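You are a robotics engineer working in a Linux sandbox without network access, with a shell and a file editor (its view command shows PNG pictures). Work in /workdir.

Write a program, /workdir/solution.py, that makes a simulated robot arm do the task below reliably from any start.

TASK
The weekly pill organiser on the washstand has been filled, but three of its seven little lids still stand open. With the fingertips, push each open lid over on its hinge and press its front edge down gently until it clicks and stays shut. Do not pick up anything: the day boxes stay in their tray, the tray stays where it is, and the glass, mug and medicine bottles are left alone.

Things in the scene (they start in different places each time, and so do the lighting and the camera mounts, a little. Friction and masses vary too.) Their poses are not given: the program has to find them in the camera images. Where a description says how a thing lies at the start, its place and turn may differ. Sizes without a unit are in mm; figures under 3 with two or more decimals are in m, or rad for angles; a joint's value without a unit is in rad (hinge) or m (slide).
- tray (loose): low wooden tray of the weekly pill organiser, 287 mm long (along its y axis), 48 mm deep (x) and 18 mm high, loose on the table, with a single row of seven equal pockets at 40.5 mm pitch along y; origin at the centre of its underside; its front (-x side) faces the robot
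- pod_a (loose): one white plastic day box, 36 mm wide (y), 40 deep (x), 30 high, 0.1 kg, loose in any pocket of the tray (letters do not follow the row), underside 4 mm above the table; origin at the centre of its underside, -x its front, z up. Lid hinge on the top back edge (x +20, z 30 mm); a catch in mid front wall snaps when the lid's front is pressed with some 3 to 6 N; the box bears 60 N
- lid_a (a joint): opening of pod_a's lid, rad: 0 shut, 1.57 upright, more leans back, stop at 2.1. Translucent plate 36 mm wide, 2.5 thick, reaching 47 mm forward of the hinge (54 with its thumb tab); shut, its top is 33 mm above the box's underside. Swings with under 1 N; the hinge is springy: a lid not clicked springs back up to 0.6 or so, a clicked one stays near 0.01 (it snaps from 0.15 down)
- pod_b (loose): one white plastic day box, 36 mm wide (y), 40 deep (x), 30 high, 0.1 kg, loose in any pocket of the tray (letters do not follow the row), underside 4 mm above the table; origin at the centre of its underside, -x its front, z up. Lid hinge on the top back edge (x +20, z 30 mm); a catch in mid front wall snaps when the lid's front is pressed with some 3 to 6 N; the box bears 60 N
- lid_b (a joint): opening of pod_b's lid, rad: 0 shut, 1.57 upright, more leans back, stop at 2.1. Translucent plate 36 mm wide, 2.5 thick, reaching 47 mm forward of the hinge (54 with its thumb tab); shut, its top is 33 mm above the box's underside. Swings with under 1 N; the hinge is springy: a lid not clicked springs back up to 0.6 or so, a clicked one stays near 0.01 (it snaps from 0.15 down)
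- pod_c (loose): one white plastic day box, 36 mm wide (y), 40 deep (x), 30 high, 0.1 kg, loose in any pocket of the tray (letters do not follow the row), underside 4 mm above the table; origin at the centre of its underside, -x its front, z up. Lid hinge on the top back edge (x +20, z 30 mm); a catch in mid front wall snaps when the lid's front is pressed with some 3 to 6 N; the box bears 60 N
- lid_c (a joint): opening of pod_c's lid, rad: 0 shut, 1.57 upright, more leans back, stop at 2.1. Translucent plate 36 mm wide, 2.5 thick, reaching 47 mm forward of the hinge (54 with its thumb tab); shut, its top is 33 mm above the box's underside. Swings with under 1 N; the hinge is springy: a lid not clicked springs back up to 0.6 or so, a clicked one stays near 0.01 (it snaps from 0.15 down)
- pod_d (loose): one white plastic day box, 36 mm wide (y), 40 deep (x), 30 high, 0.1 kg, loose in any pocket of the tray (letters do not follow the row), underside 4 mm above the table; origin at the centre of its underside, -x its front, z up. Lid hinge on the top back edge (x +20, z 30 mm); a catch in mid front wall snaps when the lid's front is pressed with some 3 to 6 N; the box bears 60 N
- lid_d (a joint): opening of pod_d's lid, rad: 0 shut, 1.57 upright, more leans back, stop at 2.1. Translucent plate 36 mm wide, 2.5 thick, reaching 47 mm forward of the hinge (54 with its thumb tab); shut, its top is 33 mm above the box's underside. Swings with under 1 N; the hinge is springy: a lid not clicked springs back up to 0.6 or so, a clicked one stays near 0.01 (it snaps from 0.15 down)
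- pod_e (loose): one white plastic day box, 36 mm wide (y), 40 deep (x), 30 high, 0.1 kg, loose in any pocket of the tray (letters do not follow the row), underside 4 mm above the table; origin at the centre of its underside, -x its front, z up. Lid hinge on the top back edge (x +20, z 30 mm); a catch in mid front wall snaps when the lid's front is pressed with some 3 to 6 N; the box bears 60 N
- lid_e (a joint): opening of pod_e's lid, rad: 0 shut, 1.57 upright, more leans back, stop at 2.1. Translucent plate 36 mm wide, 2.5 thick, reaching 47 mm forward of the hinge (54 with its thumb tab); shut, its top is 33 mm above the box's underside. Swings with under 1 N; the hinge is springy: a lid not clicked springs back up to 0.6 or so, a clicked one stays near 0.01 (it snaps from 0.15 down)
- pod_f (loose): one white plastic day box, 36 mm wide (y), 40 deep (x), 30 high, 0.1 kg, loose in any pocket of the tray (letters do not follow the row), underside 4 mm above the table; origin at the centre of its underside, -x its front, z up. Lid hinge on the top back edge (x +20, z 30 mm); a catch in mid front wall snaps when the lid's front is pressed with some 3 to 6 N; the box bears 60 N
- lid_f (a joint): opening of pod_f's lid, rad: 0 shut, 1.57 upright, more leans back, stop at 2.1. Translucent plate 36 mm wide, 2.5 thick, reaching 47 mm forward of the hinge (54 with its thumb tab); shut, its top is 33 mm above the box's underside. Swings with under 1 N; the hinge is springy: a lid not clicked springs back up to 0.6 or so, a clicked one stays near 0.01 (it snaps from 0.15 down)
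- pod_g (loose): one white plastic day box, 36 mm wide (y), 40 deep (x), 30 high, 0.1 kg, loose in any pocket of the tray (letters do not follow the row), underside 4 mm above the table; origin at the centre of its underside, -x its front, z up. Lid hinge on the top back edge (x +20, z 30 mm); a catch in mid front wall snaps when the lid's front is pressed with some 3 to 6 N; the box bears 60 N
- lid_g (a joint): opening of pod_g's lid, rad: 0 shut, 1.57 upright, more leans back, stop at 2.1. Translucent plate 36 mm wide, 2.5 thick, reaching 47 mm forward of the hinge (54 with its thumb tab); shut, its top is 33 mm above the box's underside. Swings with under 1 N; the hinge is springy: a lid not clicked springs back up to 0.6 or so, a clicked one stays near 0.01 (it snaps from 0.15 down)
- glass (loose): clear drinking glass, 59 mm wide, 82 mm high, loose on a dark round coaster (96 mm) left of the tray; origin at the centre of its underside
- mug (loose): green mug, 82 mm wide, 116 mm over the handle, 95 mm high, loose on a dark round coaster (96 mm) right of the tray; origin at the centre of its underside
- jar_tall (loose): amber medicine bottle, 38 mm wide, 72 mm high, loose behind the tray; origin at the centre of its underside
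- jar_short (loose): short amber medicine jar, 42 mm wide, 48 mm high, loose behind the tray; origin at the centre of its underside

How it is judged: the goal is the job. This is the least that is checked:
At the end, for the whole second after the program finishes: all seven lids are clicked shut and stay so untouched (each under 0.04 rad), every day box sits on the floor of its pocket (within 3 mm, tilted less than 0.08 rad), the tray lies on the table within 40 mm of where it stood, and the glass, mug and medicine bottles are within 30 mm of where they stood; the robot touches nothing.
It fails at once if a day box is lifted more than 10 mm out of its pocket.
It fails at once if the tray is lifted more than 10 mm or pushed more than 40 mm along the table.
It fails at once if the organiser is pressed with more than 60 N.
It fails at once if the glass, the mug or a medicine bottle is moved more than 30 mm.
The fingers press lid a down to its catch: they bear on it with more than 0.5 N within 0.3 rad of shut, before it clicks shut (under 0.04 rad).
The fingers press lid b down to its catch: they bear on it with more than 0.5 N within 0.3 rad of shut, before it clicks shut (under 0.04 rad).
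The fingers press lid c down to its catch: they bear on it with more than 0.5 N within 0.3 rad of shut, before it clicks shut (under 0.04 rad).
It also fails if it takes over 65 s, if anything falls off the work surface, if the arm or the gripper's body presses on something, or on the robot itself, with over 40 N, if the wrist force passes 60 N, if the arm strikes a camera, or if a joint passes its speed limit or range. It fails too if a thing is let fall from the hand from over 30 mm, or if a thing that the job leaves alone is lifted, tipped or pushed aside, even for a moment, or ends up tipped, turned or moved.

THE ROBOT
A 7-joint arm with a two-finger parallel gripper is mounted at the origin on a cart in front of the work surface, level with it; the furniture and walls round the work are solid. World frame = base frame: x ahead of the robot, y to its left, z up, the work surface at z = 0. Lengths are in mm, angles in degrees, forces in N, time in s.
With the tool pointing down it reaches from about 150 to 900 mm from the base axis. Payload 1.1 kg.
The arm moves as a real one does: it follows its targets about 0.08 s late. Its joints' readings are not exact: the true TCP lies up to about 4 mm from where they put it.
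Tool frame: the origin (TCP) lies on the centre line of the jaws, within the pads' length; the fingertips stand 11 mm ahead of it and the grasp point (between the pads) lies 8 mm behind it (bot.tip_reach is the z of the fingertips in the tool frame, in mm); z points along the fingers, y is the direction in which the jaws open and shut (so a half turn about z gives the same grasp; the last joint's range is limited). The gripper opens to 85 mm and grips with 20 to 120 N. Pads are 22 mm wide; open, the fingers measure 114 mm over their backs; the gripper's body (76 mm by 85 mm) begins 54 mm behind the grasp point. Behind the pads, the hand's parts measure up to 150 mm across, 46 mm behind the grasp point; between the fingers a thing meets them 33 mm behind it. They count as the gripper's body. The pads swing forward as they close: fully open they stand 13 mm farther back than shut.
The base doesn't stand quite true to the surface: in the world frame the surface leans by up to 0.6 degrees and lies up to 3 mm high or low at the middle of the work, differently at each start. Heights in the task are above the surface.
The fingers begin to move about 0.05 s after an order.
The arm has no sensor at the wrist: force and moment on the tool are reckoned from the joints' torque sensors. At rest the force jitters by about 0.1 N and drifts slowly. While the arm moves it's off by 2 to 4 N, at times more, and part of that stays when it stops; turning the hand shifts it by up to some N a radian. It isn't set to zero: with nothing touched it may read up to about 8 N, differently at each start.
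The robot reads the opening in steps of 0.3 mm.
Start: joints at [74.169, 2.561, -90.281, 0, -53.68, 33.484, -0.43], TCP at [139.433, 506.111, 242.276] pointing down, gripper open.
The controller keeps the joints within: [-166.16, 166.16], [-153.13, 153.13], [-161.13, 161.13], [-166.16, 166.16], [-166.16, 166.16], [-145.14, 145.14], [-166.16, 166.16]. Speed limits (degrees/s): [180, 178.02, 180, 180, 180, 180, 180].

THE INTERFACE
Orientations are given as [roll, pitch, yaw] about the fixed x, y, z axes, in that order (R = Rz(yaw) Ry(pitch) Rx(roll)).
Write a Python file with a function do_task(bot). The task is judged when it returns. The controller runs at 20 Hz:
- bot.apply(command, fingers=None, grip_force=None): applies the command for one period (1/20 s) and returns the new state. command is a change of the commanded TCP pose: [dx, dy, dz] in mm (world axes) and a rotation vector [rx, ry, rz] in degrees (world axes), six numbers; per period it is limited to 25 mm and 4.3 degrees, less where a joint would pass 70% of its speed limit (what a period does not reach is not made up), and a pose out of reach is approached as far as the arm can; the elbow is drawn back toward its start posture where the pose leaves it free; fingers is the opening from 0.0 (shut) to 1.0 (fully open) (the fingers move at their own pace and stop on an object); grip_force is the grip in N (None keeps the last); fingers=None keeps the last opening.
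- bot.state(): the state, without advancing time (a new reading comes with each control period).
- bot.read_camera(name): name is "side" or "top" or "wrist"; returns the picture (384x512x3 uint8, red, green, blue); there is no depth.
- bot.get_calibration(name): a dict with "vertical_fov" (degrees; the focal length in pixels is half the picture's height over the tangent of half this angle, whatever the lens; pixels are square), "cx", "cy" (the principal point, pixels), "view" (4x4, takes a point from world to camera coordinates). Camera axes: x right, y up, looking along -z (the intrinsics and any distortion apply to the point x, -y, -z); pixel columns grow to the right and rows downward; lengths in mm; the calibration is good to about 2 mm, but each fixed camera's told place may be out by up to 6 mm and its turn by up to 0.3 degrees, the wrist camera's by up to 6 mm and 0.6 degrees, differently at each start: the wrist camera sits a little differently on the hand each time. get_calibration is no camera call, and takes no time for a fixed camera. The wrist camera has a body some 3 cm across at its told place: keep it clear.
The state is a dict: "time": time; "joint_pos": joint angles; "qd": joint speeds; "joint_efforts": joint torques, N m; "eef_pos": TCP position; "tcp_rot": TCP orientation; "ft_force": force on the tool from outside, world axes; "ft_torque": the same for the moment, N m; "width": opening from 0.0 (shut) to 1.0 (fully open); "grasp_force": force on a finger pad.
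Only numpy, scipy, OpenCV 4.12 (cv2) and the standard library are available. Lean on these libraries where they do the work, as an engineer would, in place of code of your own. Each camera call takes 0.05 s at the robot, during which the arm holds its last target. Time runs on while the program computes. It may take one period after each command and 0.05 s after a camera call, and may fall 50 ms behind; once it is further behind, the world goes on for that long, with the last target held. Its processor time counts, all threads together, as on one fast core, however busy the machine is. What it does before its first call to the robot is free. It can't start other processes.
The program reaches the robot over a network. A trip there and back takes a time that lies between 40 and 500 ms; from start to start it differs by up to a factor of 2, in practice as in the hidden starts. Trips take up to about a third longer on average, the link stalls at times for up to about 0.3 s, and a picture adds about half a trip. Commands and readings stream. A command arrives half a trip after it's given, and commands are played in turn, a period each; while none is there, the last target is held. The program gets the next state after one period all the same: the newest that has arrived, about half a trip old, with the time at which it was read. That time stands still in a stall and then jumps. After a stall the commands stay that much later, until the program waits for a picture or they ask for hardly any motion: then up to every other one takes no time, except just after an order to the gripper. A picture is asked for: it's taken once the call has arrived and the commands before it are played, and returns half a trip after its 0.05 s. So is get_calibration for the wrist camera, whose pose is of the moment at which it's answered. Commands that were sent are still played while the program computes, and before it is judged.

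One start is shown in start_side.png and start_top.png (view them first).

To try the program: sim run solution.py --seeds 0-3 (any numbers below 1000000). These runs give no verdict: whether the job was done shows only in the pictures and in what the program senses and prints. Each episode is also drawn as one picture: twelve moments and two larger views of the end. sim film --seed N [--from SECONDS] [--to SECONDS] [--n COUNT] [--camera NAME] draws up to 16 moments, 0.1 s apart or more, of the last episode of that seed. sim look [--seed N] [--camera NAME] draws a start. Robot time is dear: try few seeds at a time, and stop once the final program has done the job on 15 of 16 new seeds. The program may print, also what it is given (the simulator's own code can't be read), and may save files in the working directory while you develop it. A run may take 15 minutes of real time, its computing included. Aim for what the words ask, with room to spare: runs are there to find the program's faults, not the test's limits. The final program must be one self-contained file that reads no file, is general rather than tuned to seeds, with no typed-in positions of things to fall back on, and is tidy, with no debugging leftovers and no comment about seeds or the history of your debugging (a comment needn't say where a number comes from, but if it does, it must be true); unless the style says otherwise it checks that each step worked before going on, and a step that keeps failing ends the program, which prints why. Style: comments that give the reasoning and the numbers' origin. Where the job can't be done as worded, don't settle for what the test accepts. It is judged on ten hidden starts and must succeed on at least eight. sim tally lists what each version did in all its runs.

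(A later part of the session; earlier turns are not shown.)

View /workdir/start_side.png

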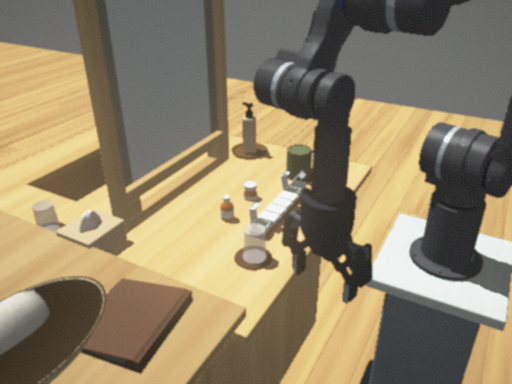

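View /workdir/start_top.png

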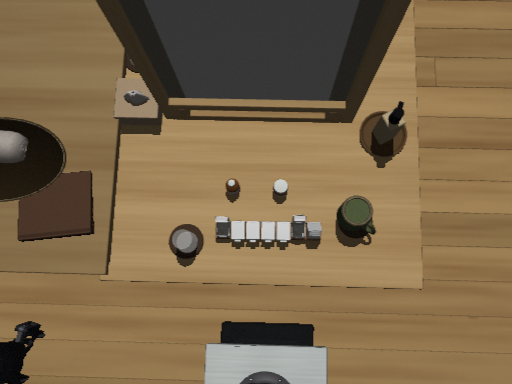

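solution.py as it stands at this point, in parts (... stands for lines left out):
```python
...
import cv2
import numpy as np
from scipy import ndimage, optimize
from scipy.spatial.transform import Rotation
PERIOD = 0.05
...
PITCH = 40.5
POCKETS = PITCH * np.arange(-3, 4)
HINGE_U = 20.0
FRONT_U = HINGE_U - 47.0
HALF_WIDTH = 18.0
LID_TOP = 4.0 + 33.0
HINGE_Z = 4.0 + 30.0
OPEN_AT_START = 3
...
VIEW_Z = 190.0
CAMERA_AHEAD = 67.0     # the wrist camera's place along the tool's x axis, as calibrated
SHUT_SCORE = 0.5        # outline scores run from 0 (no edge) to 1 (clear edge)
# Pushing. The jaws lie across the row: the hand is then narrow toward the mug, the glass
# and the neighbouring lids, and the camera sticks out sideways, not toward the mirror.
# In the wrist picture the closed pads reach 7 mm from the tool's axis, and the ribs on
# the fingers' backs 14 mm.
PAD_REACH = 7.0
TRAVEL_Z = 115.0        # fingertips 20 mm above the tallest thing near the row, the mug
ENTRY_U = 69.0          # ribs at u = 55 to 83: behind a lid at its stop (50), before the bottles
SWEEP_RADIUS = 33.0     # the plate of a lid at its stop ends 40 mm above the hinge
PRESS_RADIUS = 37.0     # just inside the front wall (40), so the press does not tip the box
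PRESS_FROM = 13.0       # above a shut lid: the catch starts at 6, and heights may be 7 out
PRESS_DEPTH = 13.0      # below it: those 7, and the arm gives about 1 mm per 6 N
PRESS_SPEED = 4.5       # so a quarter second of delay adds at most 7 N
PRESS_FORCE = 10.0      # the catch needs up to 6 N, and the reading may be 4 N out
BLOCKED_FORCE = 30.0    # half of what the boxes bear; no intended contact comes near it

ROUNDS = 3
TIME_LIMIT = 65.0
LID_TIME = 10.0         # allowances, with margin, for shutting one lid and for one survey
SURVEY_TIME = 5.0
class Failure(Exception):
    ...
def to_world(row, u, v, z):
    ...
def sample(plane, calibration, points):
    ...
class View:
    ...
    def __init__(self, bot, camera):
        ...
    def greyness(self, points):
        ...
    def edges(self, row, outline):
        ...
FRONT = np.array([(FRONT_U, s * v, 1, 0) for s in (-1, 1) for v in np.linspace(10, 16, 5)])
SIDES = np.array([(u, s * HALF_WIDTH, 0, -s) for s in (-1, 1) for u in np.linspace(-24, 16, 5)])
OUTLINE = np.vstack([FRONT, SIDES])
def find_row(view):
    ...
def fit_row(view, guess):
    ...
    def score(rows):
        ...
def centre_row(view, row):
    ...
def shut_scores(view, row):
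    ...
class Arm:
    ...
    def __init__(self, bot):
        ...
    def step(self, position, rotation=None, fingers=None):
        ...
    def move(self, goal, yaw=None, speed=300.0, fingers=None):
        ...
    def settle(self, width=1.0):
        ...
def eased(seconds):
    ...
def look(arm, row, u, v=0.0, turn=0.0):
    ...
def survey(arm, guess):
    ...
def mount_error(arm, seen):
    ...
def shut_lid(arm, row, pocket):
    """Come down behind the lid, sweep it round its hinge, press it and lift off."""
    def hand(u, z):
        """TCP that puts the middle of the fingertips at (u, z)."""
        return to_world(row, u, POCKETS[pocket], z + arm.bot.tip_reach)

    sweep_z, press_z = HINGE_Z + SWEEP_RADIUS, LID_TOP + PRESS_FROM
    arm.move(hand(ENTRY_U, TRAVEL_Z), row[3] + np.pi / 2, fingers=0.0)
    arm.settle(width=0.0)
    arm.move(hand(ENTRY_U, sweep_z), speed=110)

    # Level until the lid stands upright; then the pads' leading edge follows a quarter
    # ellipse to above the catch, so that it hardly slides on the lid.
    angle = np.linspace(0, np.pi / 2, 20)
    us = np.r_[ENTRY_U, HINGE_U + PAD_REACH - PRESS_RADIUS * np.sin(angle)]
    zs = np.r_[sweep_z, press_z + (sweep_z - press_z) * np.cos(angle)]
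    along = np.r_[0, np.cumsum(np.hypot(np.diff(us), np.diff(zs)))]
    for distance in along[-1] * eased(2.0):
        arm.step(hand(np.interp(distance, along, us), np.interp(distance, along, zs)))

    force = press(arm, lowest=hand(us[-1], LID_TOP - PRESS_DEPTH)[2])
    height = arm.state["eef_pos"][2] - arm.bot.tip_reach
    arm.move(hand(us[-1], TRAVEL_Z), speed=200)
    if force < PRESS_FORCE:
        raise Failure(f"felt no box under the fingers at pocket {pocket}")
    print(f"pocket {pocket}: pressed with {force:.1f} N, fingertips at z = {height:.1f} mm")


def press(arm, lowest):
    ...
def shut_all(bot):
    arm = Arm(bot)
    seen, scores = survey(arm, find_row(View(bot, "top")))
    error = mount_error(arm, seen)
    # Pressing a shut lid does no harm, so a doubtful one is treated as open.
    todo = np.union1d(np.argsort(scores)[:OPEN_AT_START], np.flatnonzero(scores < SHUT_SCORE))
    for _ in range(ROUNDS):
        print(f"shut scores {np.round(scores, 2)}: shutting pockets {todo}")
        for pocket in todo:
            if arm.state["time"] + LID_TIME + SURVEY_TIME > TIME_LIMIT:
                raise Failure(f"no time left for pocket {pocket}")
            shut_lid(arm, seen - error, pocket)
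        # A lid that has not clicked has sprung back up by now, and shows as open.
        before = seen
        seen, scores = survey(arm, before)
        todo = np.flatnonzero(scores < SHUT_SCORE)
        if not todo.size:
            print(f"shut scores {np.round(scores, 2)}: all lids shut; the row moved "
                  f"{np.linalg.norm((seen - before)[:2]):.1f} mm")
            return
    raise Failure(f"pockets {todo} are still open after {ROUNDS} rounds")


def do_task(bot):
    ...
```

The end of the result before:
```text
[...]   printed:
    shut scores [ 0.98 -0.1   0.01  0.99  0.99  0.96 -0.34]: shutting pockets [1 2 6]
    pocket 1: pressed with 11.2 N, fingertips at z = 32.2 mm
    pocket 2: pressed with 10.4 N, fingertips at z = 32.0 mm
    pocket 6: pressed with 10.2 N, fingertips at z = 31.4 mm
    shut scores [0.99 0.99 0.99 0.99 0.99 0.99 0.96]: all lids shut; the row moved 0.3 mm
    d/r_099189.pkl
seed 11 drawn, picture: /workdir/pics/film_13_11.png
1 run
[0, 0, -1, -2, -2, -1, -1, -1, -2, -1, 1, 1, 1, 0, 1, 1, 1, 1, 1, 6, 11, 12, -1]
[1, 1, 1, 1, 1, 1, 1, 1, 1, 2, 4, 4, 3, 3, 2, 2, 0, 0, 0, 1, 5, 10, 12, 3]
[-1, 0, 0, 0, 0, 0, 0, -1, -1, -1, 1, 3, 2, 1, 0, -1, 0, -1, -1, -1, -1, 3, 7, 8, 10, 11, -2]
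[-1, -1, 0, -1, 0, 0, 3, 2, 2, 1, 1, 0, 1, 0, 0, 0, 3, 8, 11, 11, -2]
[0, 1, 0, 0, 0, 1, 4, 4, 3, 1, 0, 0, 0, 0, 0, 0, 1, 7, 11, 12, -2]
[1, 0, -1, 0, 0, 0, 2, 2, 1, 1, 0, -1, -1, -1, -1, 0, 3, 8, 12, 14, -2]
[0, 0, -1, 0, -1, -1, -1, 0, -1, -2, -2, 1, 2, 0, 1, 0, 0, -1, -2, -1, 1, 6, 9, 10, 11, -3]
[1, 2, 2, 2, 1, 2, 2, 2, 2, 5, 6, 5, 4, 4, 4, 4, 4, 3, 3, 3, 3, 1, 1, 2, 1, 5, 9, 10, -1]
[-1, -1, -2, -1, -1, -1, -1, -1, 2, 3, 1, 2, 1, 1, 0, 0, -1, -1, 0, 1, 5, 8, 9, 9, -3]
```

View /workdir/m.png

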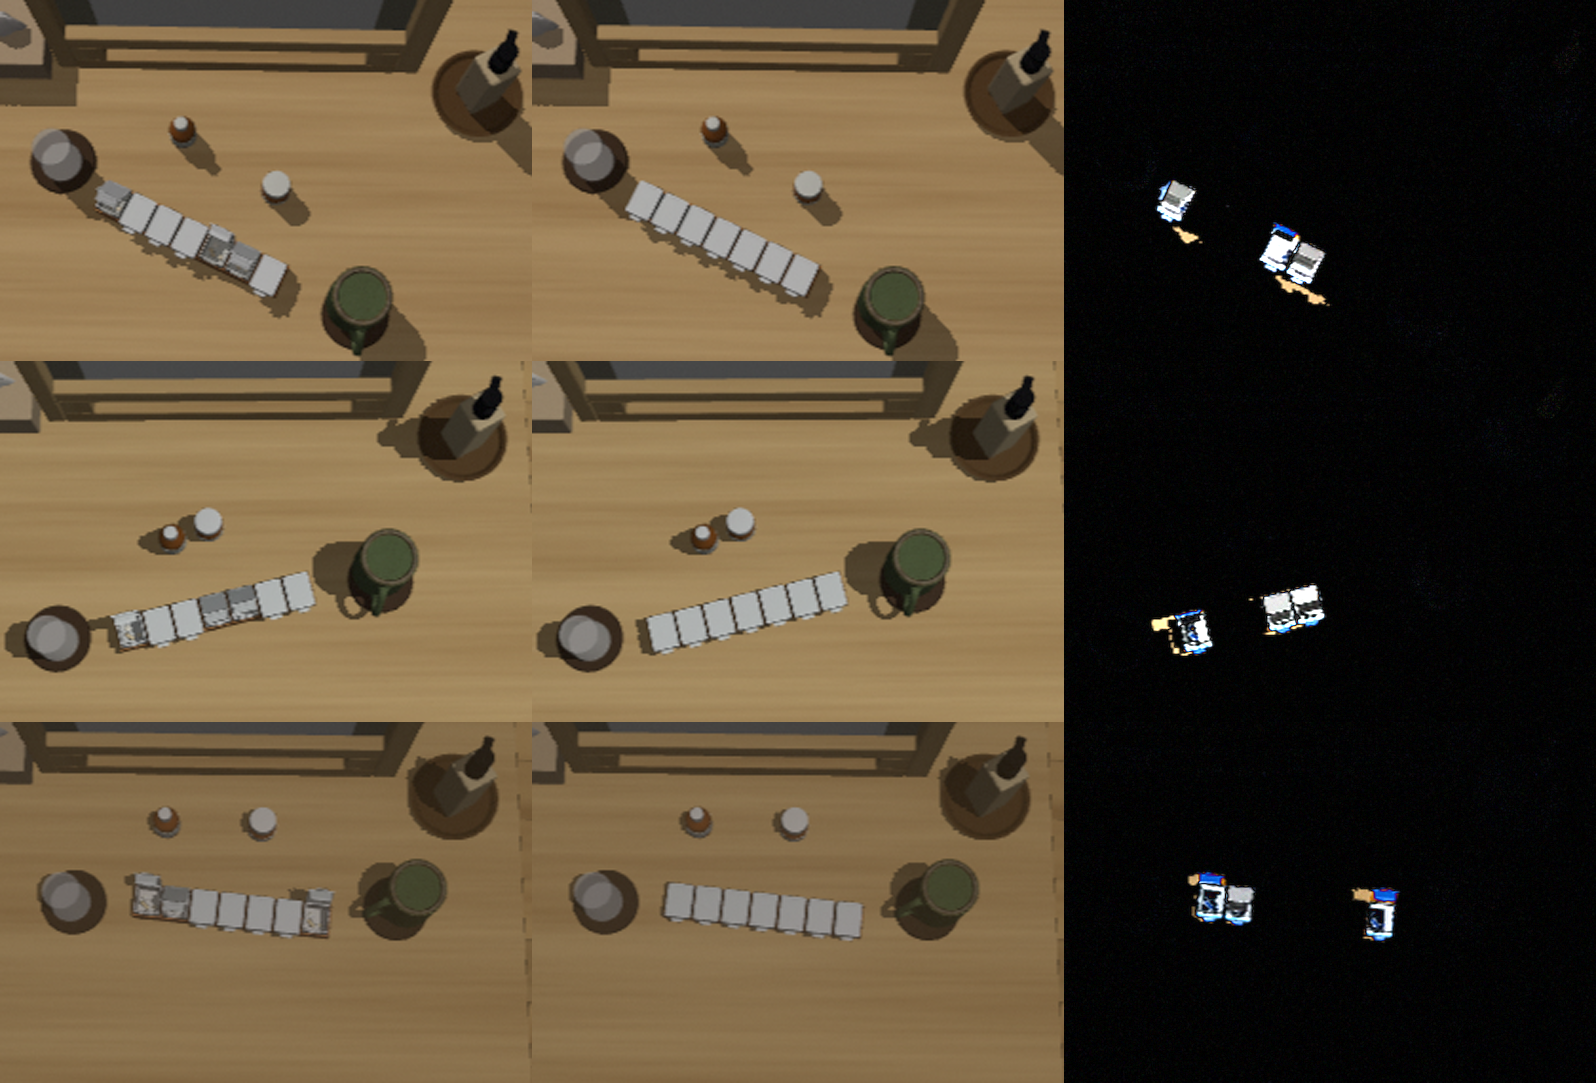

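```bash
cd /workdir; python3 - <<'E'
s=open('solution.py').read()
def rep(a,b):
    global s
    assert s.count(a)==1,a
    s=s.replace(a,b)
rep("SWEEP_RADIUS = 33.0     # the plate of a lid at its stop ends 40 mm above the hinge","SWEEP_RADIUS = 29.0     # a lid at its stop ends 40 above the hinge; heights may be 7 out")
rep("PRESS_FROM = 13.0       # above a shut lid: the catch starts at 6, and heights may be 7 out","PRESS_FROM = 13.0       # above a shut lid: the catch starts at 6, plus those 7")
rep("PRESS_DEPTH = 13.0      # below it: those 7, and the arm gives about 1 mm per 6 N","PRESS_DEPTH = 14.0      # below it: twice those 7, as the arm gives about 1 mm per 6 N")
rep("all lids shut; the row moved \"","all lids shut; row seen within \"")
rep(":.1f} mm\")\n            return",":.1f} mm of where it was\")\n            return")
open('solution.py','w').write(s)
E
cat solution.py; sim run solution.py --seeds 1000-1007
```

```text
"""Shut the open lids of a weekly pill organiser with the closed fingertips.

The top camera finds the row of boxes roughly, the wrist camera finds it exactly and
tells which lids are open. Each open lid is swept over from behind and pressed by feel,
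and the wrist camera then checks that all seven lie shut.

Row frame: u toward the hinges, v along the row, origin in the middle of the row.
A row pose is (x, y, z of the shut lids' tops, yaw). Units: mm, rad, N, s.
"""
import cv2
import numpy as np
from scipy import ndimage, optimize
from scipy.spatial.transform import Rotation

PERIOD = 0.05

# The organiser, from the task's description.
PITCH = 40.5
POCKETS = PITCH * np.arange(-3, 4)
HINGE_U = 20.0
FRONT_U = HINGE_U - 47.0
HALF_WIDTH = 18.0
LID_TOP = 4.0 + 33.0
HINGE_Z = 4.0 + 30.0
OPEN_AT_START = 3

# Looking. At this TCP height the whole row fits across the wrist picture.
VIEW_Z = 190.0
CAMERA_AHEAD = 67.0     # the wrist camera's place along the tool's x axis, as calibrated
SHUT_SCORE = 0.5        # outline scores run from 0 (no edge) to 1 (clear edge)

# Pushing. The jaws lie across the row: the hand is then narrow toward the mug, the glass
# and the neighbouring lids, and the camera sticks out sideways, not toward the mirror.
# In the wrist picture the closed pads reach 7 mm from the tool's axis, and the ribs on
# the fingers' backs 14 mm.
PAD_REACH = 7.0
TRAVEL_Z = 115.0        # fingertips 20 mm above the tallest thing near the row, the mug
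ENTRY_U = 69.0          # ribs at u = 55 to 83: behind a lid at its stop (50), before the bottles
SWEEP_RADIUS = 29.0     # a lid at its stop ends 40 above the hinge; heights may be 7 out
PRESS_RADIUS = 37.0     # just inside the front wall (40), so the press does not tip the box
PRESS_FROM = 13.0       # above a shut lid: the catch starts at 6, plus those 7
PRESS_DEPTH = 14.0      # below it: twice those 7, as the arm gives about 1 mm per 6 N
PRESS_SPEED = 4.5       # so a quarter second of delay adds at most 7 N
PRESS_FORCE = 10.0      # the catch needs up to 6 N, and the reading may be 4 N out
BLOCKED_FORCE = 30.0    # half of what the boxes bear; no intended contact comes near it

ROUNDS = 3
TIME_LIMIT = 65.0
LID_TIME = 10.0         # allowances, with margin, for shutting one lid and for one survey
SURVEY_TIME = 5.0


class Failure(Exception):
    """A step did not work, and going on would be unsafe or useless."""


# ---------------------------------------------------------------- vision

def to_world(row, u, v, z):
    """Row-frame points (u, v) at world height z; all arguments broadcast."""
    x, y, _, yaw = row
    c, s = np.cos(yaw), np.sin(yaw)
    return np.stack(np.broadcast_arrays(x + u * c - v * s, y + u * s + v * c, z), axis=-1)


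def sample(plane, calibration, points):
    """Values of a one-channel picture where world points fall in it; NaN outside."""
    view = np.asarray(calibration["view"])
    p = points @ view[:3, :3].T + view[:3, 3]
    focal = plane.shape[0] / 2 / np.tan(np.radians(calibration["vertical_fov"]) / 2)
    cols = calibration["cx"] - focal * p[..., 0] / p[..., 2]
    rows = calibration["cy"] + focal * p[..., 1] / p[..., 2]
    return ndimage.map_coordinates(plane, [rows, cols], order=1, cval=np.nan)


class View:
    """A picture with its calibration, reduced to what tells white plastic from wood."""

    def __init__(self, bot, camera):
        picture = bot.read_camera(camera).astype(np.float32)
        self.calibration = bot.get_calibration(camera)
        self.blue = picture[..., 2]
        brightest = picture.max(axis=2)
        paleness = picture.min(axis=2) / (brightest + 1)
        self.grey = np.clip((paleness - 0.65) / 0.15, 0, 1) * (brightest > 35)

    def greyness(self, points):
        return np.nan_to_num(sample(self.grey, self.calibration, points))

    def edges(self, row, outline):
        """How much brighter than its surroundings each lid is, at each outline point.

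        outline holds (u, v, inward u, inward v). The probes lie 1.3 mm, about two
        pixels, to either side of it.
        """
        u, v, du, dv = outline.T
        inside, outside = (
            sample(self.blue, self.calibration,
                   to_world(row, u + d * du, v + d * dv + POCKETS[:, None], row[2]))
            for d in (1.3, -1.3))
        return np.nan_to_num(np.tanh(4 * (inside - outside) / (inside + 1)))


# A shut lid's front edge (clear of the thumb tab in its middle) and its two sides.
FRONT = np.array([(FRONT_U, s * v, 1, 0) for s in (-1, 1) for v in np.linspace(10, 16, 5)])
SIDES = np.array([(u, s * HALF_WIDTH, 0, -s) for s in (-1, 1) for u in np.linspace(-24, 16, 5)])
OUTLINE = np.vstack([FRONT, SIDES])


def find_row(view):
    """Rough row pose: the best match, within reach, of a grey bar the size of the row.

    Both of its long sides must border on colour, which rules out the grey mirror.
    """
    step = 2.5
    xs, ys = np.arange(250, 850, step), np.arange(-450, 450, step)
    grey = view.greyness(to_world((0, 0, 0, 0), xs[:, None], ys, LID_TOP)).astype(np.float32)
    grid = step * np.arange(-66, 67)
    matches = []
    for yaw in np.radians(np.arange(-60, 61, 2)):
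        u, v, _ = np.moveaxis(to_world((0, 0, 0, -yaw), grid[:, None], grid, 0), -1, 0)
        bar = (abs(u) < 23) & (abs(v) < 140)
        rim = (abs(u) < 40) & (abs(v) < 157) & ~bar
        inside, front, back = (
            cv2.filter2D(grey, -1, np.float32(mask / mask.sum()), borderType=cv2.BORDER_REPLICATE)
            for mask in (bar, rim & (u < 0), rim & (u > 0)))
        _, score, _, (j, i) = cv2.minMaxLoc(inside - np.maximum(front, back))
        matches.append((score, xs[i], ys[j], LID_TOP, yaw))
    score, *row = max(matches)
    if score < 0.35:
        raise Failure(f"the top camera shows no row of white boxes (match {score:.2f})")
    return np.array(row)


def fit_row(view, guess):
    """Row pose that lays the outlines on the shut lids, within half a pitch of guess."""
    def score(rows):
        per_lid = view.edges(rows.T[..., None, None], OUTLINE).mean(axis=-1)
        return (np.maximum(per_lid, 0) ** 2).sum(axis=-1)

    shifts = np.arange(-20, 21, 2)
    grid = np.meshgrid(shifts, shifts, (-7, 0, 7), np.radians(np.arange(-3, 3.1, 1.5)))
    rows = guess + np.stack(grid, axis=-1).reshape(-1, 4)
    start = rows[np.argmax(score(rows))]
    simplex = start + np.vstack([np.zeros(4), np.diag([1, 1, 3, 0.01])])
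    best = optimize.minimize(lambda row: -score(row[None])[0], start, method="Nelder-Mead",
                             options=dict(initial_simplex=simplex, xatol=0.05, fatol=1e-3))
    if -best.fun < 1.5:     # each clearly seen shut lid adds nearly 1
        raise Failure(f"the wrist camera shows too few shut lids (score {-best.fun:.2f})")
    return best.x


def centre_row(view, row):
    """The outlines also fit one pocket off: choose the place with a box in every pocket."""
    u, v = np.linspace(-18, 18, 10)[:, None], np.linspace(-138, 138, 100)
    shift = max((0, -PITCH, PITCH),
                key=lambda s: view.greyness(to_world(row, u, v + s, row[2])).mean())
    return np.append(to_world(row, 0, shift, row[2]), row[3])


def shut_scores(view, row):
    """Per pocket, how clearly a lid's front edge lies where a shut lid's would.

    A box may sit a little off its pocket's centre, hence the best of three places.
    """
    return np.max([view.edges(row, FRONT + (du, 0, 0, 0)).mean(axis=-1)
                   for du in (-0.7, 0, 0.7)], axis=0)


# ---------------------------------------------------------------- motion

class Arm:
    """Keeps the commanded pose of a hand that points straight down."""

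    def __init__(self, bot):
        self.bot = bot
        self.state = bot.state()
        self.position = np.array(self.state["eef_pos"], dtype=float)
        self.rotation = Rotation.from_euler("xyz", self.state["tcp_rot"], degrees=True)
        self.free_force = np.array(self.state["ft_force"])

    def step(self, position, rotation=None, fingers=None):
        """One period toward the pose; backs off and gives up if something is in the way."""
        rotation = self.rotation if rotation is None else rotation
        turn = (rotation * self.rotation.inv()).as_rotvec(degrees=True)
        self.state = self.bot.apply(np.r_[position - self.position, turn], fingers=fingers)
        self.position, self.rotation = position, rotation
        force = np.linalg.norm(self.state["ft_force"] - self.free_force)
        if force > BLOCKED_FORCE:
            for _ in range(12):
                self.bot.apply([0, 0, 6, 0, 0, 0])
            raise Failure(f"the hand met {force:.0f} N at {np.round(position)}")

    def move(self, goal, yaw=None, speed=300.0, fingers=None):
        """Straight move with smooth ends; speed is the peak, 1.5 times the mean."""
        start, facing = self.position, self.rotation
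        turn = np.zeros(3)
        if yaw is not None:
            turn = (Rotation.from_euler("xyz", [np.pi, 0, yaw]) * facing.inv()).as_rotvec()
        # 1.4 rad/s keeps within the controller's 4.3 degrees a period.
        seconds = 1.5 * max(np.linalg.norm(goal - start) / speed, np.linalg.norm(turn) / 1.4, 0.25)
        for k in eased(seconds):
            self.step(start + k * (goal - start), Rotation.from_rotvec(k * turn) * facing, fingers)

    def settle(self, width=1.0):
        """Wait until the hand rests at its commanded place, open no wider than width."""
        for _ in range(40):
            self.step(self.position)
            if (np.linalg.norm(self.state["eef_pos"] - self.position) < 3.0
                    and np.abs(self.state["qd"]).max() < 0.7
                    and self.state["width"] <= width + 0.03):
                self.free_force = np.array(self.state["ft_force"])
                return
        raise Failure(f"the hand did not settle at {np.round(self.position)}: it is at "
                      f"{np.round(self.state['eef_pos'])}, opening {self.state['width']:.2f}")


def eased(seconds):
    """Progress from 0 to 1 for each period of a move that starts and ends at rest."""
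    count = int(np.ceil(seconds / PERIOD))
    t = np.arange(1, count + 1) / count
    return t * t * (3 - 2 * t)


# ---------------------------------------------------------------- the job

def look(arm, row, u, v=0.0, turn=0.0):
    """Wrist picture with the camera over (u, v) and the hand turned against the row."""
    yaw = row[3] + turn
    ahead = CAMERA_AHEAD * np.array([np.cos(yaw), np.sin(yaw), 0])
    arm.move(to_world(row, u, v, VIEW_Z) - ahead, yaw)
    arm.settle()
    return View(arm.bot, "wrist")


def survey(arm, guess):
    """The row's pose as seen from above, and each lid's shut score.

    From any one place a half-open lid can hide exactly the ground a shut one would.
    It cannot from two, so a lid is scored from behind and from above, and the worse
    score counts. From 45 mm behind, the front edges are still clear of the fingertips.
    """
    behind = look(arm, guess, 45)
    row = centre_row(behind, fit_row(behind, guess))
    scores = shut_scores(behind, row)
    above = look(arm, row, -10)
    row = fit_row(above, row)
    return row, np.minimum(scores, shut_scores(above, row))


def mount_error(arm, seen):
    """What to take off a surveyed pose, from a look with the hand a quarter turn round.

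    The camera's mounting error e turns with the hand: in complex numbers the two looks
    give p + e and p + ie. The height seen is no better than the nominal one, so that
    is put back; the press finds the true height by feel.
    """
    turned = fit_row(look(arm, seen, 0, 40, np.pi / 2), seen)
    error = complex(*(seen - turned)[:2]) / (1 - 1j)
    if abs(error) > 14:     # 6 mm of place and 0.6 degrees of turn cannot explain more
        raise Failure(f"two looks at the row disagree by {abs(error) * np.sqrt(2):.0f} mm")
    return np.array([error.real, error.imag, seen[2] - LID_TOP, (seen[3] - turned[3]) / 2])


def shut_lid(arm, row, pocket):
    """Come down behind the lid, sweep it round its hinge, press it and lift off."""
    def hand(u, z):
        """TCP that puts the middle of the fingertips at (u, z)."""
        return to_world(row, u, POCKETS[pocket], z + arm.bot.tip_reach)

    sweep_z, press_z = HINGE_Z + SWEEP_RADIUS, LID_TOP + PRESS_FROM
    arm.move(hand(ENTRY_U, TRAVEL_Z), row[3] + np.pi / 2, fingers=0.0)
    arm.settle(width=0.0)
    arm.move(hand(ENTRY_U, sweep_z), speed=110)

    # Level until the lid stands upright; then the pads' leading edge follows a quarter
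    # ellipse to above the catch, so that it hardly slides on the lid.
    angle = np.linspace(0, np.pi / 2, 20)
    us = np.r_[ENTRY_U, HINGE_U + PAD_REACH - PRESS_RADIUS * np.sin(angle)]
    zs = np.r_[sweep_z, press_z + (sweep_z - press_z) * np.cos(angle)]
    along = np.r_[0, np.cumsum(np.hypot(np.diff(us), np.diff(zs)))]
    for distance in along[-1] * eased(2.0):
        arm.step(hand(np.interp(distance, along, us), np.interp(distance, along, zs)))

    force = press(arm, lowest=hand(us[-1], LID_TOP - PRESS_DEPTH)[2])
    height = arm.state["eef_pos"][2] - arm.bot.tip_reach
    arm.move(hand(us[-1], TRAVEL_Z), speed=200)
    if force < PRESS_FORCE:
        raise Failure(f"felt no box under the fingers at pocket {pocket}")
    print(f"pocket {pocket}: pressed with {force:.1f} N, fingertips at z = {height:.1f} mm")


def press(arm, lowest):
    """Creep down until the lid pushes back with PRESS_FORCE; returns the force reached.

    The reading's offset depends on the motion, so it is zeroed while already creeping.
    """
    creep = np.array([0, 0, -PRESS_SPEED * PERIOD])
    readings = []
    for _ in range(8):
        arm.step(arm.position + creep)
        readings.append(arm.state["ft_force"][2])
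    zero = np.median(readings[3:])
    force, last_time = 0.0, None
    while force < PRESS_FORCE and arm.position[2] > lowest:
        # Readings come late, so go slower as the force builds, and wait during a stall.
        fresh = arm.state["time"] != last_time
        last_time = arm.state["time"]
        arm.step(arm.position + creep * fresh * np.interp(force, (2, 6), (1, 0.35)))
        force = arm.state["ft_force"][2] - zero
    return force


def shut_all(bot):
    arm = Arm(bot)
    seen, scores = survey(arm, find_row(View(bot, "top")))
    error = mount_error(arm, seen)
    # Pressing a shut lid does no harm, so a doubtful one is treated as open.
    todo = np.union1d(np.argsort(scores)[:OPEN_AT_START], np.flatnonzero(scores < SHUT_SCORE))
    for _ in range(ROUNDS):
        print(f"shut scores {np.round(scores, 2)}: shutting pockets {todo}")
        for pocket in todo:
            if arm.state["time"] + LID_TIME + SURVEY_TIME > TIME_LIMIT:
                raise Failure(f"no time left for pocket {pocket}")
            shut_lid(arm, seen - error, pocket)
        # A lid that has not clicked has sprung back up by now, and shows as open.
        before = seen
        seen, scores = survey(arm, before)
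        todo = np.flatnonzero(scores < SHUT_SCORE)
        if not todo.size:
            print(f"shut scores {np.round(scores, 2)}: all lids shut; row seen within "
                  f"{np.linalg.norm((seen - before)[:2]):.1f} mm of where it was")
            return
    raise Failure(f"pockets {todo} are still open after {ROUNDS} rounds")


def do_task(bot):
    try:
        shut_all(bot)
    except Failure as failure:
        print("stopped:", failure)
seed 1000: ran (39.09 s, 1.22 s of it while the program computed)
  peaks (forces smoothed over 0.04 s; joint_speed as a share of its limit): {'wrist_N': 12.73, 'joint_speed': 0.44}
  printed:
    shut scores [ 0.92  0.94 -0.41  0.96  0.03  0.04  0.96]: shutting pockets [2 4 5]
    pocket 2: pressed with 10.3 N, fingertips at z = 33.2 mm
    pocket 4: pressed with 10.1 N, fingertips at z = 32.6 mm
    pocket 5: pressed with 11.4 N, fingertips at z = 32.3 mm
    shut scores [0.92 0.94 0.93 0.96 0.99 0.93 0.96]: all lids shut; row seen within 1.1 mm of where it was
seed 1001: ran (38.33 s, 1.34 s of it while the program computed)
  peaks (forces smoothed over 0.04 s; joint_speed as a share of its limit): {'wrist_N': 12.12, 'joint_speed': 0.41}
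  printed:
    shut scores [ 0.96  0.95 -0.63  0.94 -0.21 -0.43  0.95]: shutting pockets [2 4 5]
    pocket 2: pressed with 10.4 N, fingertips at z = 33.3 mm
    pocket 4: pressed with 10.3 N, fingertips at z = 34.0 mm
    pocket 5: pressed with 10.3 N, fingertips at z = 34.3 mm
    shut scores [0.96 0.95 0.92 0.93 0.96 0.98 0.96]: all lids shut; row seen within 0.3 mm of where it was
seed 1002: ran (37.83 s, 1.0 s of it while the program computed)
  peaks (forces smoothed over 0.04 s; joint_speed as a share of its limit): {'wrist_N': 12.96, 'joint_speed': 0.44}
  printed:
    shut scores [-0.    0.18  0.99  0.99 -0.06  0.99  0.98]: shutting pockets [0 1 4]
    pocket 0: pressed with 10.6 N, fingertips at z = 35.5 mm
    pocket 1: pressed with 10.4 N, fingertips at z = 35.4 mm
    pocket 4: pressed with 10.2 N, fingertips at z = 34.8 mm
    shut scores [0.97 0.99 0.99 0.99 0.99 0.99 0.98]: all lids shut; row seen within 0.8 mm of where it was
seed 1003: ran (39.07 s, 1.23 s of it while the program computed)
  peaks (forces smoothed over 0.04 s; joint_speed as a share of its limit): {'wrist_N': 12.88, 'joint_speed': 0.45}
  printed:
    shut scores [ 0.99  0.99  0.98 -0.01 -0.01  0.96 -0.02]: shutting pockets [3 4 6]
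    pocket 3: pressed with 10.4 N, fingertips at z = 35.0 mm
    pocket 4: pressed with 10.2 N, fingertips at z = 35.2 mm
    pocket 6: pressed with 10.2 N, fingertips at z = 35.4 mm
    shut scores [0.99 0.97 0.96 0.94 0.95 0.96 0.95]: all lids shut; row seen within 1.3 mm of where it was
seed 1004: ran (40.09 s, 1.23 s of it while the program computed)
  peaks (forces smoothed over 0.04 s; joint_speed as a share of its limit): {'wrist_N': 13.1, 'joint_speed': 0.43}
  printed:
    shut scores [ 0.97 -0.48  0.1   0.97 -0.45  0.97  0.97]: shutting pockets [1 2 4]
    pocket 1: pressed with 10.7 N, fingertips at z = 32.6 mm
    pocket 2: pressed with 11.1 N, fingertips at z = 32.8 mm
    pocket 4: pressed with 11.7 N, fingertips at z = 33.4 mm
    shut scores [0.97 0.98 0.97 0.96 0.96 0.97 0.97]: all lids shut; row seen within 1.6 mm of where it was
seed 1005: ran (37.43 s, 1.32 s of it while the program computed)
  peaks (forces smoothed over 0.04 s; joint_speed as a share of its limit): {'wrist_N': 10.66, 'joint_speed': 0.45}
  printed:
    shut scores [ 0.98  0.98 -0.34  0.98  0.02  0.96  0.03]: shutting pockets [2 4 6]
    pocket 2: pressed with 10.5 N, fingertips at z = 33.9 mm
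    pocket 4: pressed with 10.0 N, fingertips at z = 34.3 mm
    pocket 6: pressed with 10.4 N, fingertips at z = 34.6 mm
    shut scores [0.97 0.97 0.99 0.98 0.98 0.97 0.95]: all lids shut; row seen within 0.8 mm of where it was
seed 1006: ran (37.88 s, 1.27 s of it while the program computed)
  peaks (forces smoothed over 0.04 s; joint_speed as a share of its limit): {'wrist_N': 12.59, 'joint_speed': 0.45}
  printed:
    shut scores [ 0.94  0.93 -0.06  0.96 -0.12  0.01  0.95]: shutting pockets [2 4 5]
    pocket 2: pressed with 10.3 N, fingertips at z = 35.4 mm
    pocket 4: pressed with 10.6 N, fingertips at z = 36.1 mm
    pocket 5: pressed with 10.1 N, fingertips at z = 36.2 mm
    shut scores [0.95 0.93 0.91 0.96 0.99 0.97 0.95]: all lids shut; row seen within 0.5 mm of where it was
seed 1007: ran (39.77 s, 1.29 s of it while the program computed)
  peaks (forces smoothed over 0.04 s; joint_speed as a share of its limit): {'wrist_N': 10.87, 'joint_speed': 0.43}
  printed:
    shut scores [ 0.06  0.03  0.91  0.94  0.92  0.9  -0.12]: shutting pockets [0 1 6]
    pocket 0: pressed with 10.0 N, fingertips at z = 33.8 mm
    pocket 1: pressed with 10.2 N, fingertips at z = 33.7 mm
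    pocket 6: pressed with 10.1 N, fingertips at z = 32.8 mm
    shut scores [0.92 0.92 0.9  0.93 0.92 0.89 0.9 ]: all lids shut; row seen within 0.1 mm of where it was
seed 1000 drawn, picture: /workdir/pics/film_21_1000.png
seed 1001 drawn, picture: /workdir/pics/film_21_1001.png
seed 1002 drawn, picture: /workdir/pics/film_21_1002.png
seed 1003 drawn, picture: /workdir/pics/film_21_1003.png
seed 1004 drawn, picture: /workdir/pics/film_21_1004.png
seed 1005 drawn, picture: /workdir/pics/film_21_1005.png
seed 1006 drawn, picture: /workdir/pics/film_21_1006.png
seed 1007 drawn, picture: /workdir/pics/film_21_1007.png
8 run
```

```bash
cd /workdir; sim run solution.py --seeds 1008-1015 | grep -v drawn; sim tally; python3 - <<'E'
import glob,cv2,numpy as np
I=[cv2.imread(glob.glob(f'/workdir/pics/film_*_{s}.png')[0])[675:] for s in range(1000,1016)]
I=[cv2.resize(np.hstack([i[:230,:600],i[90:320,720:1100]]),None,fx=.85,fy=.85,interpolation=cv2.INTER_AREA) for i in I]
cv2.imwrite('/workdir/m.png',np.vstack([np.hstack(I[k:k+2]) for k in range(0,16,2)]))
E
```

View /workdir/m.png

```text
seed 1008: ran (36.08 s, 1.37 s of it while the program computed)
  peaks (forces smoothed over 0.04 s; joint_speed as a share of its limit): {'wrist_N': 14.54, 'joint_speed': 0.45}
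  printed:
    shut scores [0.96 0.96 0.02 0.98 0.04 0.97 0.04]: shutting pockets [2 4 6]
    pocket 2: pressed with 10.6 N, fingertips at z = 37.0 mm
    pocket 4: pressed with 10.4 N, fingertips at z = 37.4 mm
    pocket 6: pressed with 11.5 N, fingertips at z = 37.7 mm
    shut scores [0.96 0.96 0.96 0.98 0.99 0.97 0.97]: all lids shut; row seen within 0.8 mm of where it was
seed 1009: ran (38.61 s, 1.43 s of it while the program computed)
  peaks (forces smoothed over 0.04 s; joint_speed as a share of its limit): {'wrist_N': 12.85, 'joint_speed': 0.42}
  printed:
    shut scores [ 0.97  0.98 -0.7   0.97 -0.91 -0.61  0.98]: shutting pockets [2 4 5]
    pocket 2: pressed with 10.3 N, fingertips at z = 33.8 mm
    pocket 4: pressed with 10.1 N, fingertips at z = 34.4 mm
    pocket 5: pressed with 10.4 N, fingertips at z = 34.6 mm
    shut scores [0.98 0.98 0.98 0.97 0.98 0.97 0.98]: all lids shut; row seen within 0.7 mm of where it was
seed 1010: ran (38.19 s, 1.36 s of it while the program computed)
  peaks (forces smoothed over 0.04 s; joint_speed as a share of its limit): {'wrist_N': 12.7, 'joint_speed': 0.44}
  printed:
    shut scores [ 0.92 -0.14 -0.04  0.9   0.89  0.92 -0.  ]: shutting pockets [1 2 6]
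    pocket 1: pressed with 10.2 N, fingertips at z = 36.4 mm
    pocket 2: pressed with 10.0 N, fingertips at z = 36.5 mm
    pocket 6: pressed with 10.3 N, fingertips at z = 37.0 mm
    shut scores [0.91 0.93 0.9  0.89 0.88 0.9  0.87]: all lids shut; row seen within 0.5 mm of where it was
seed 1011: ran (39.26 s, 1.52 s of it while the program computed)
  peaks (forces smoothed over 0.04 s; joint_speed as a share of its limit): {'wrist_N': 14.07, 'joint_speed': 0.44}
  printed:
    shut scores [-0.04  0.91  0.03  0.99  0.95  0.91  0.02]: shutting pockets [0 2 6]
    pocket 0: pressed with 10.8 N, fingertips at z = 35.5 mm
    pocket 2: pressed with 10.4 N, fingertips at z = 35.8 mm
    pocket 6: pressed with 10.8 N, fingertips at z = 36.4 mm
    shut scores [0.93 0.93 0.95 0.98 0.95 0.94 0.92]: all lids shut; row seen within 1.3 mm of where it was
seed 1012: ran (35.9 s, 1.48 s of it while the program computed)
  peaks (forces smoothed over 0.04 s; joint_speed as a share of its limit): {'wrist_N': 15.27, 'joint_speed': 0.42}
  printed:
    shut scores [0.96 0.02 0.96 0.02 0.04 0.96 0.97]: shutting pockets [1 3 4]
    pocket 1: pressed with 10.3 N, fingertips at z = 37.6 mm
    pocket 3: pressed with 10.1 N, fingertips at z = 37.2 mm
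    pocket 4: pressed with 10.9 N, fingertips at z = 36.9 mm
    shut scores [0.96 0.96 0.97 0.95 0.96 0.96 0.97]: all lids shut; row seen within 0.8 mm of where it was
seed 1013: ran (40.33 s, 1.24 s of it while the program computed)
  peaks (forces smoothed over 0.04 s; joint_speed as a share of its limit): {'wrist_N': 12.11, 'joint_speed': 0.44}
  printed:
    shut scores [ 0.    0.92 -0.2   0.91  0.95  0.89 -0.07]: shutting pockets [0 2 6]
    pocket 0: pressed with 10.3 N, fingertips at z = 32.3 mm
    pocket 2: pressed with 10.1 N, fingertips at z = 32.7 mm
    pocket 6: pressed with 10.1 N, fingertips at z = 33.5 mm
    shut scores [0.88 0.92 0.9  0.92 0.96 0.89 0.9 ]: all lids shut; row seen within 1.1 mm of where it was
seed 1014: ran (38.83 s, 1.29 s of it while the program computed)
  peaks (forces smoothed over 0.04 s; joint_speed as a share of its limit): {'wrist_N': 12.69, 'joint_speed': 0.42}
  printed:
    shut scores [ 0.96 -0.1   0.01  0.95  0.96  0.93 -0.01]: shutting pockets [1 2 6]
    pocket 1: pressed with 10.4 N, fingertips at z = 33.3 mm
    pocket 2: pressed with 10.5 N, fingertips at z = 33.1 mm
    pocket 6: pressed with 10.4 N, fingertips at z = 32.4 mm
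    shut scores [0.96 0.95 0.94 0.95 0.94 0.93 0.96]: all lids shut; row seen within 0.5 mm of where it was
seed 1015: ran (35.6 s, 1.11 s of it while the program computed)
  peaks (forces smoothed over 0.04 s; joint_speed as a share of its limit): {'wrist_N': 12.14, 'joint_speed': 0.44}
  printed:
    shut scores [ 0.96  0.96  0.95  0.01  0.01 -0.05  0.97]: shutting pockets [3 4 5]
    pocket 3: pressed with 10.1 N, fingertips at z = 36.0 mm
    pocket 4: pressed with 10.1 N, fingertips at z = 36.2 mm
    pocket 5: pressed with 10.2 N, fingertips at z = 36.3 mm
    shut scores [0.96 0.99 0.98 0.98 0.96 0.97 0.96]: all lids shut; row seen within 0.7 mm of where it was
8 run
version 1, p0.py: 1 runs, on seeds 1; peak wrist force 0 N, highest fall 0 mm, largest shift of a thing to be left alone 0 mm
version 2, p1.py: 3 runs, on seeds 1,15,23; peak wrist force 0 N, highest fall 0 mm, largest shift of a thing to be left alone 0 mm
version 3, dev.py: 1 runs, on seeds 1; peak wrist force 14 N, highest fall 0 mm, largest shift of a thing to be left alone 0 mm
version 4, dev.py: 4 runs, on seeds 14,16,23,32; peak wrist force 19 N, highest fall 0 mm, largest shift of a thing to be left alone 0 mm
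version 5, fault.py: 1 runs, on seeds 6; peak wrist force 17 N, highest fall 0 mm, largest shift of a thing to be left alone 0 mm
version 6, dev.py: 3 runs, on seeds 11,58,65; peak wrist force 14 N, highest fall 0 mm, largest shift of a thing to be left alone 0 mm
version 7, solution.py as it stands: 16 runs, on seeds 1000-1015; peak wrist force 15 N, highest fall 0 mm, largest shift of a thing to be left alone 0 mm
```

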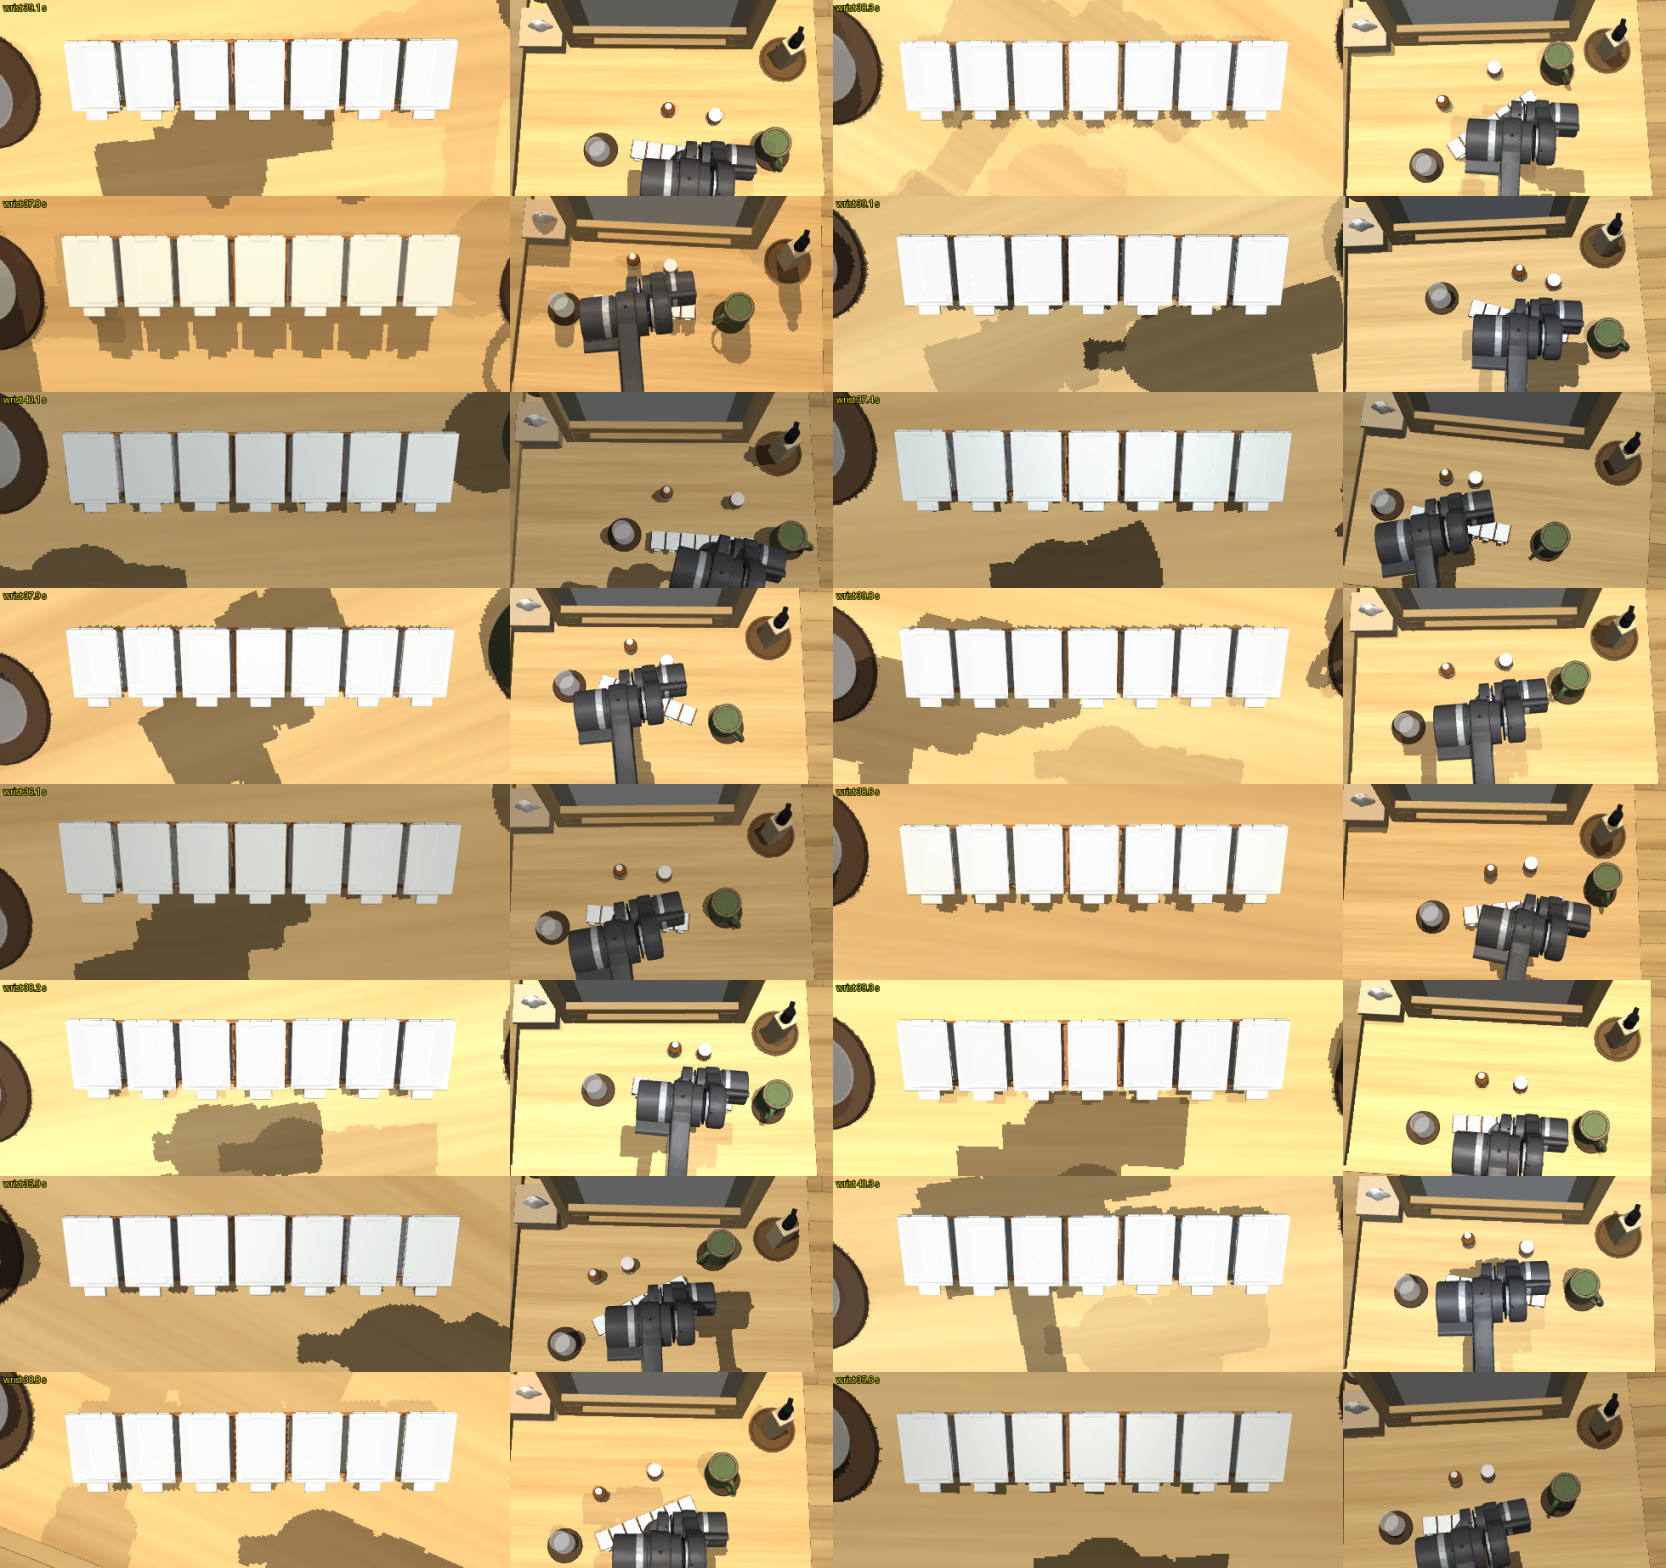

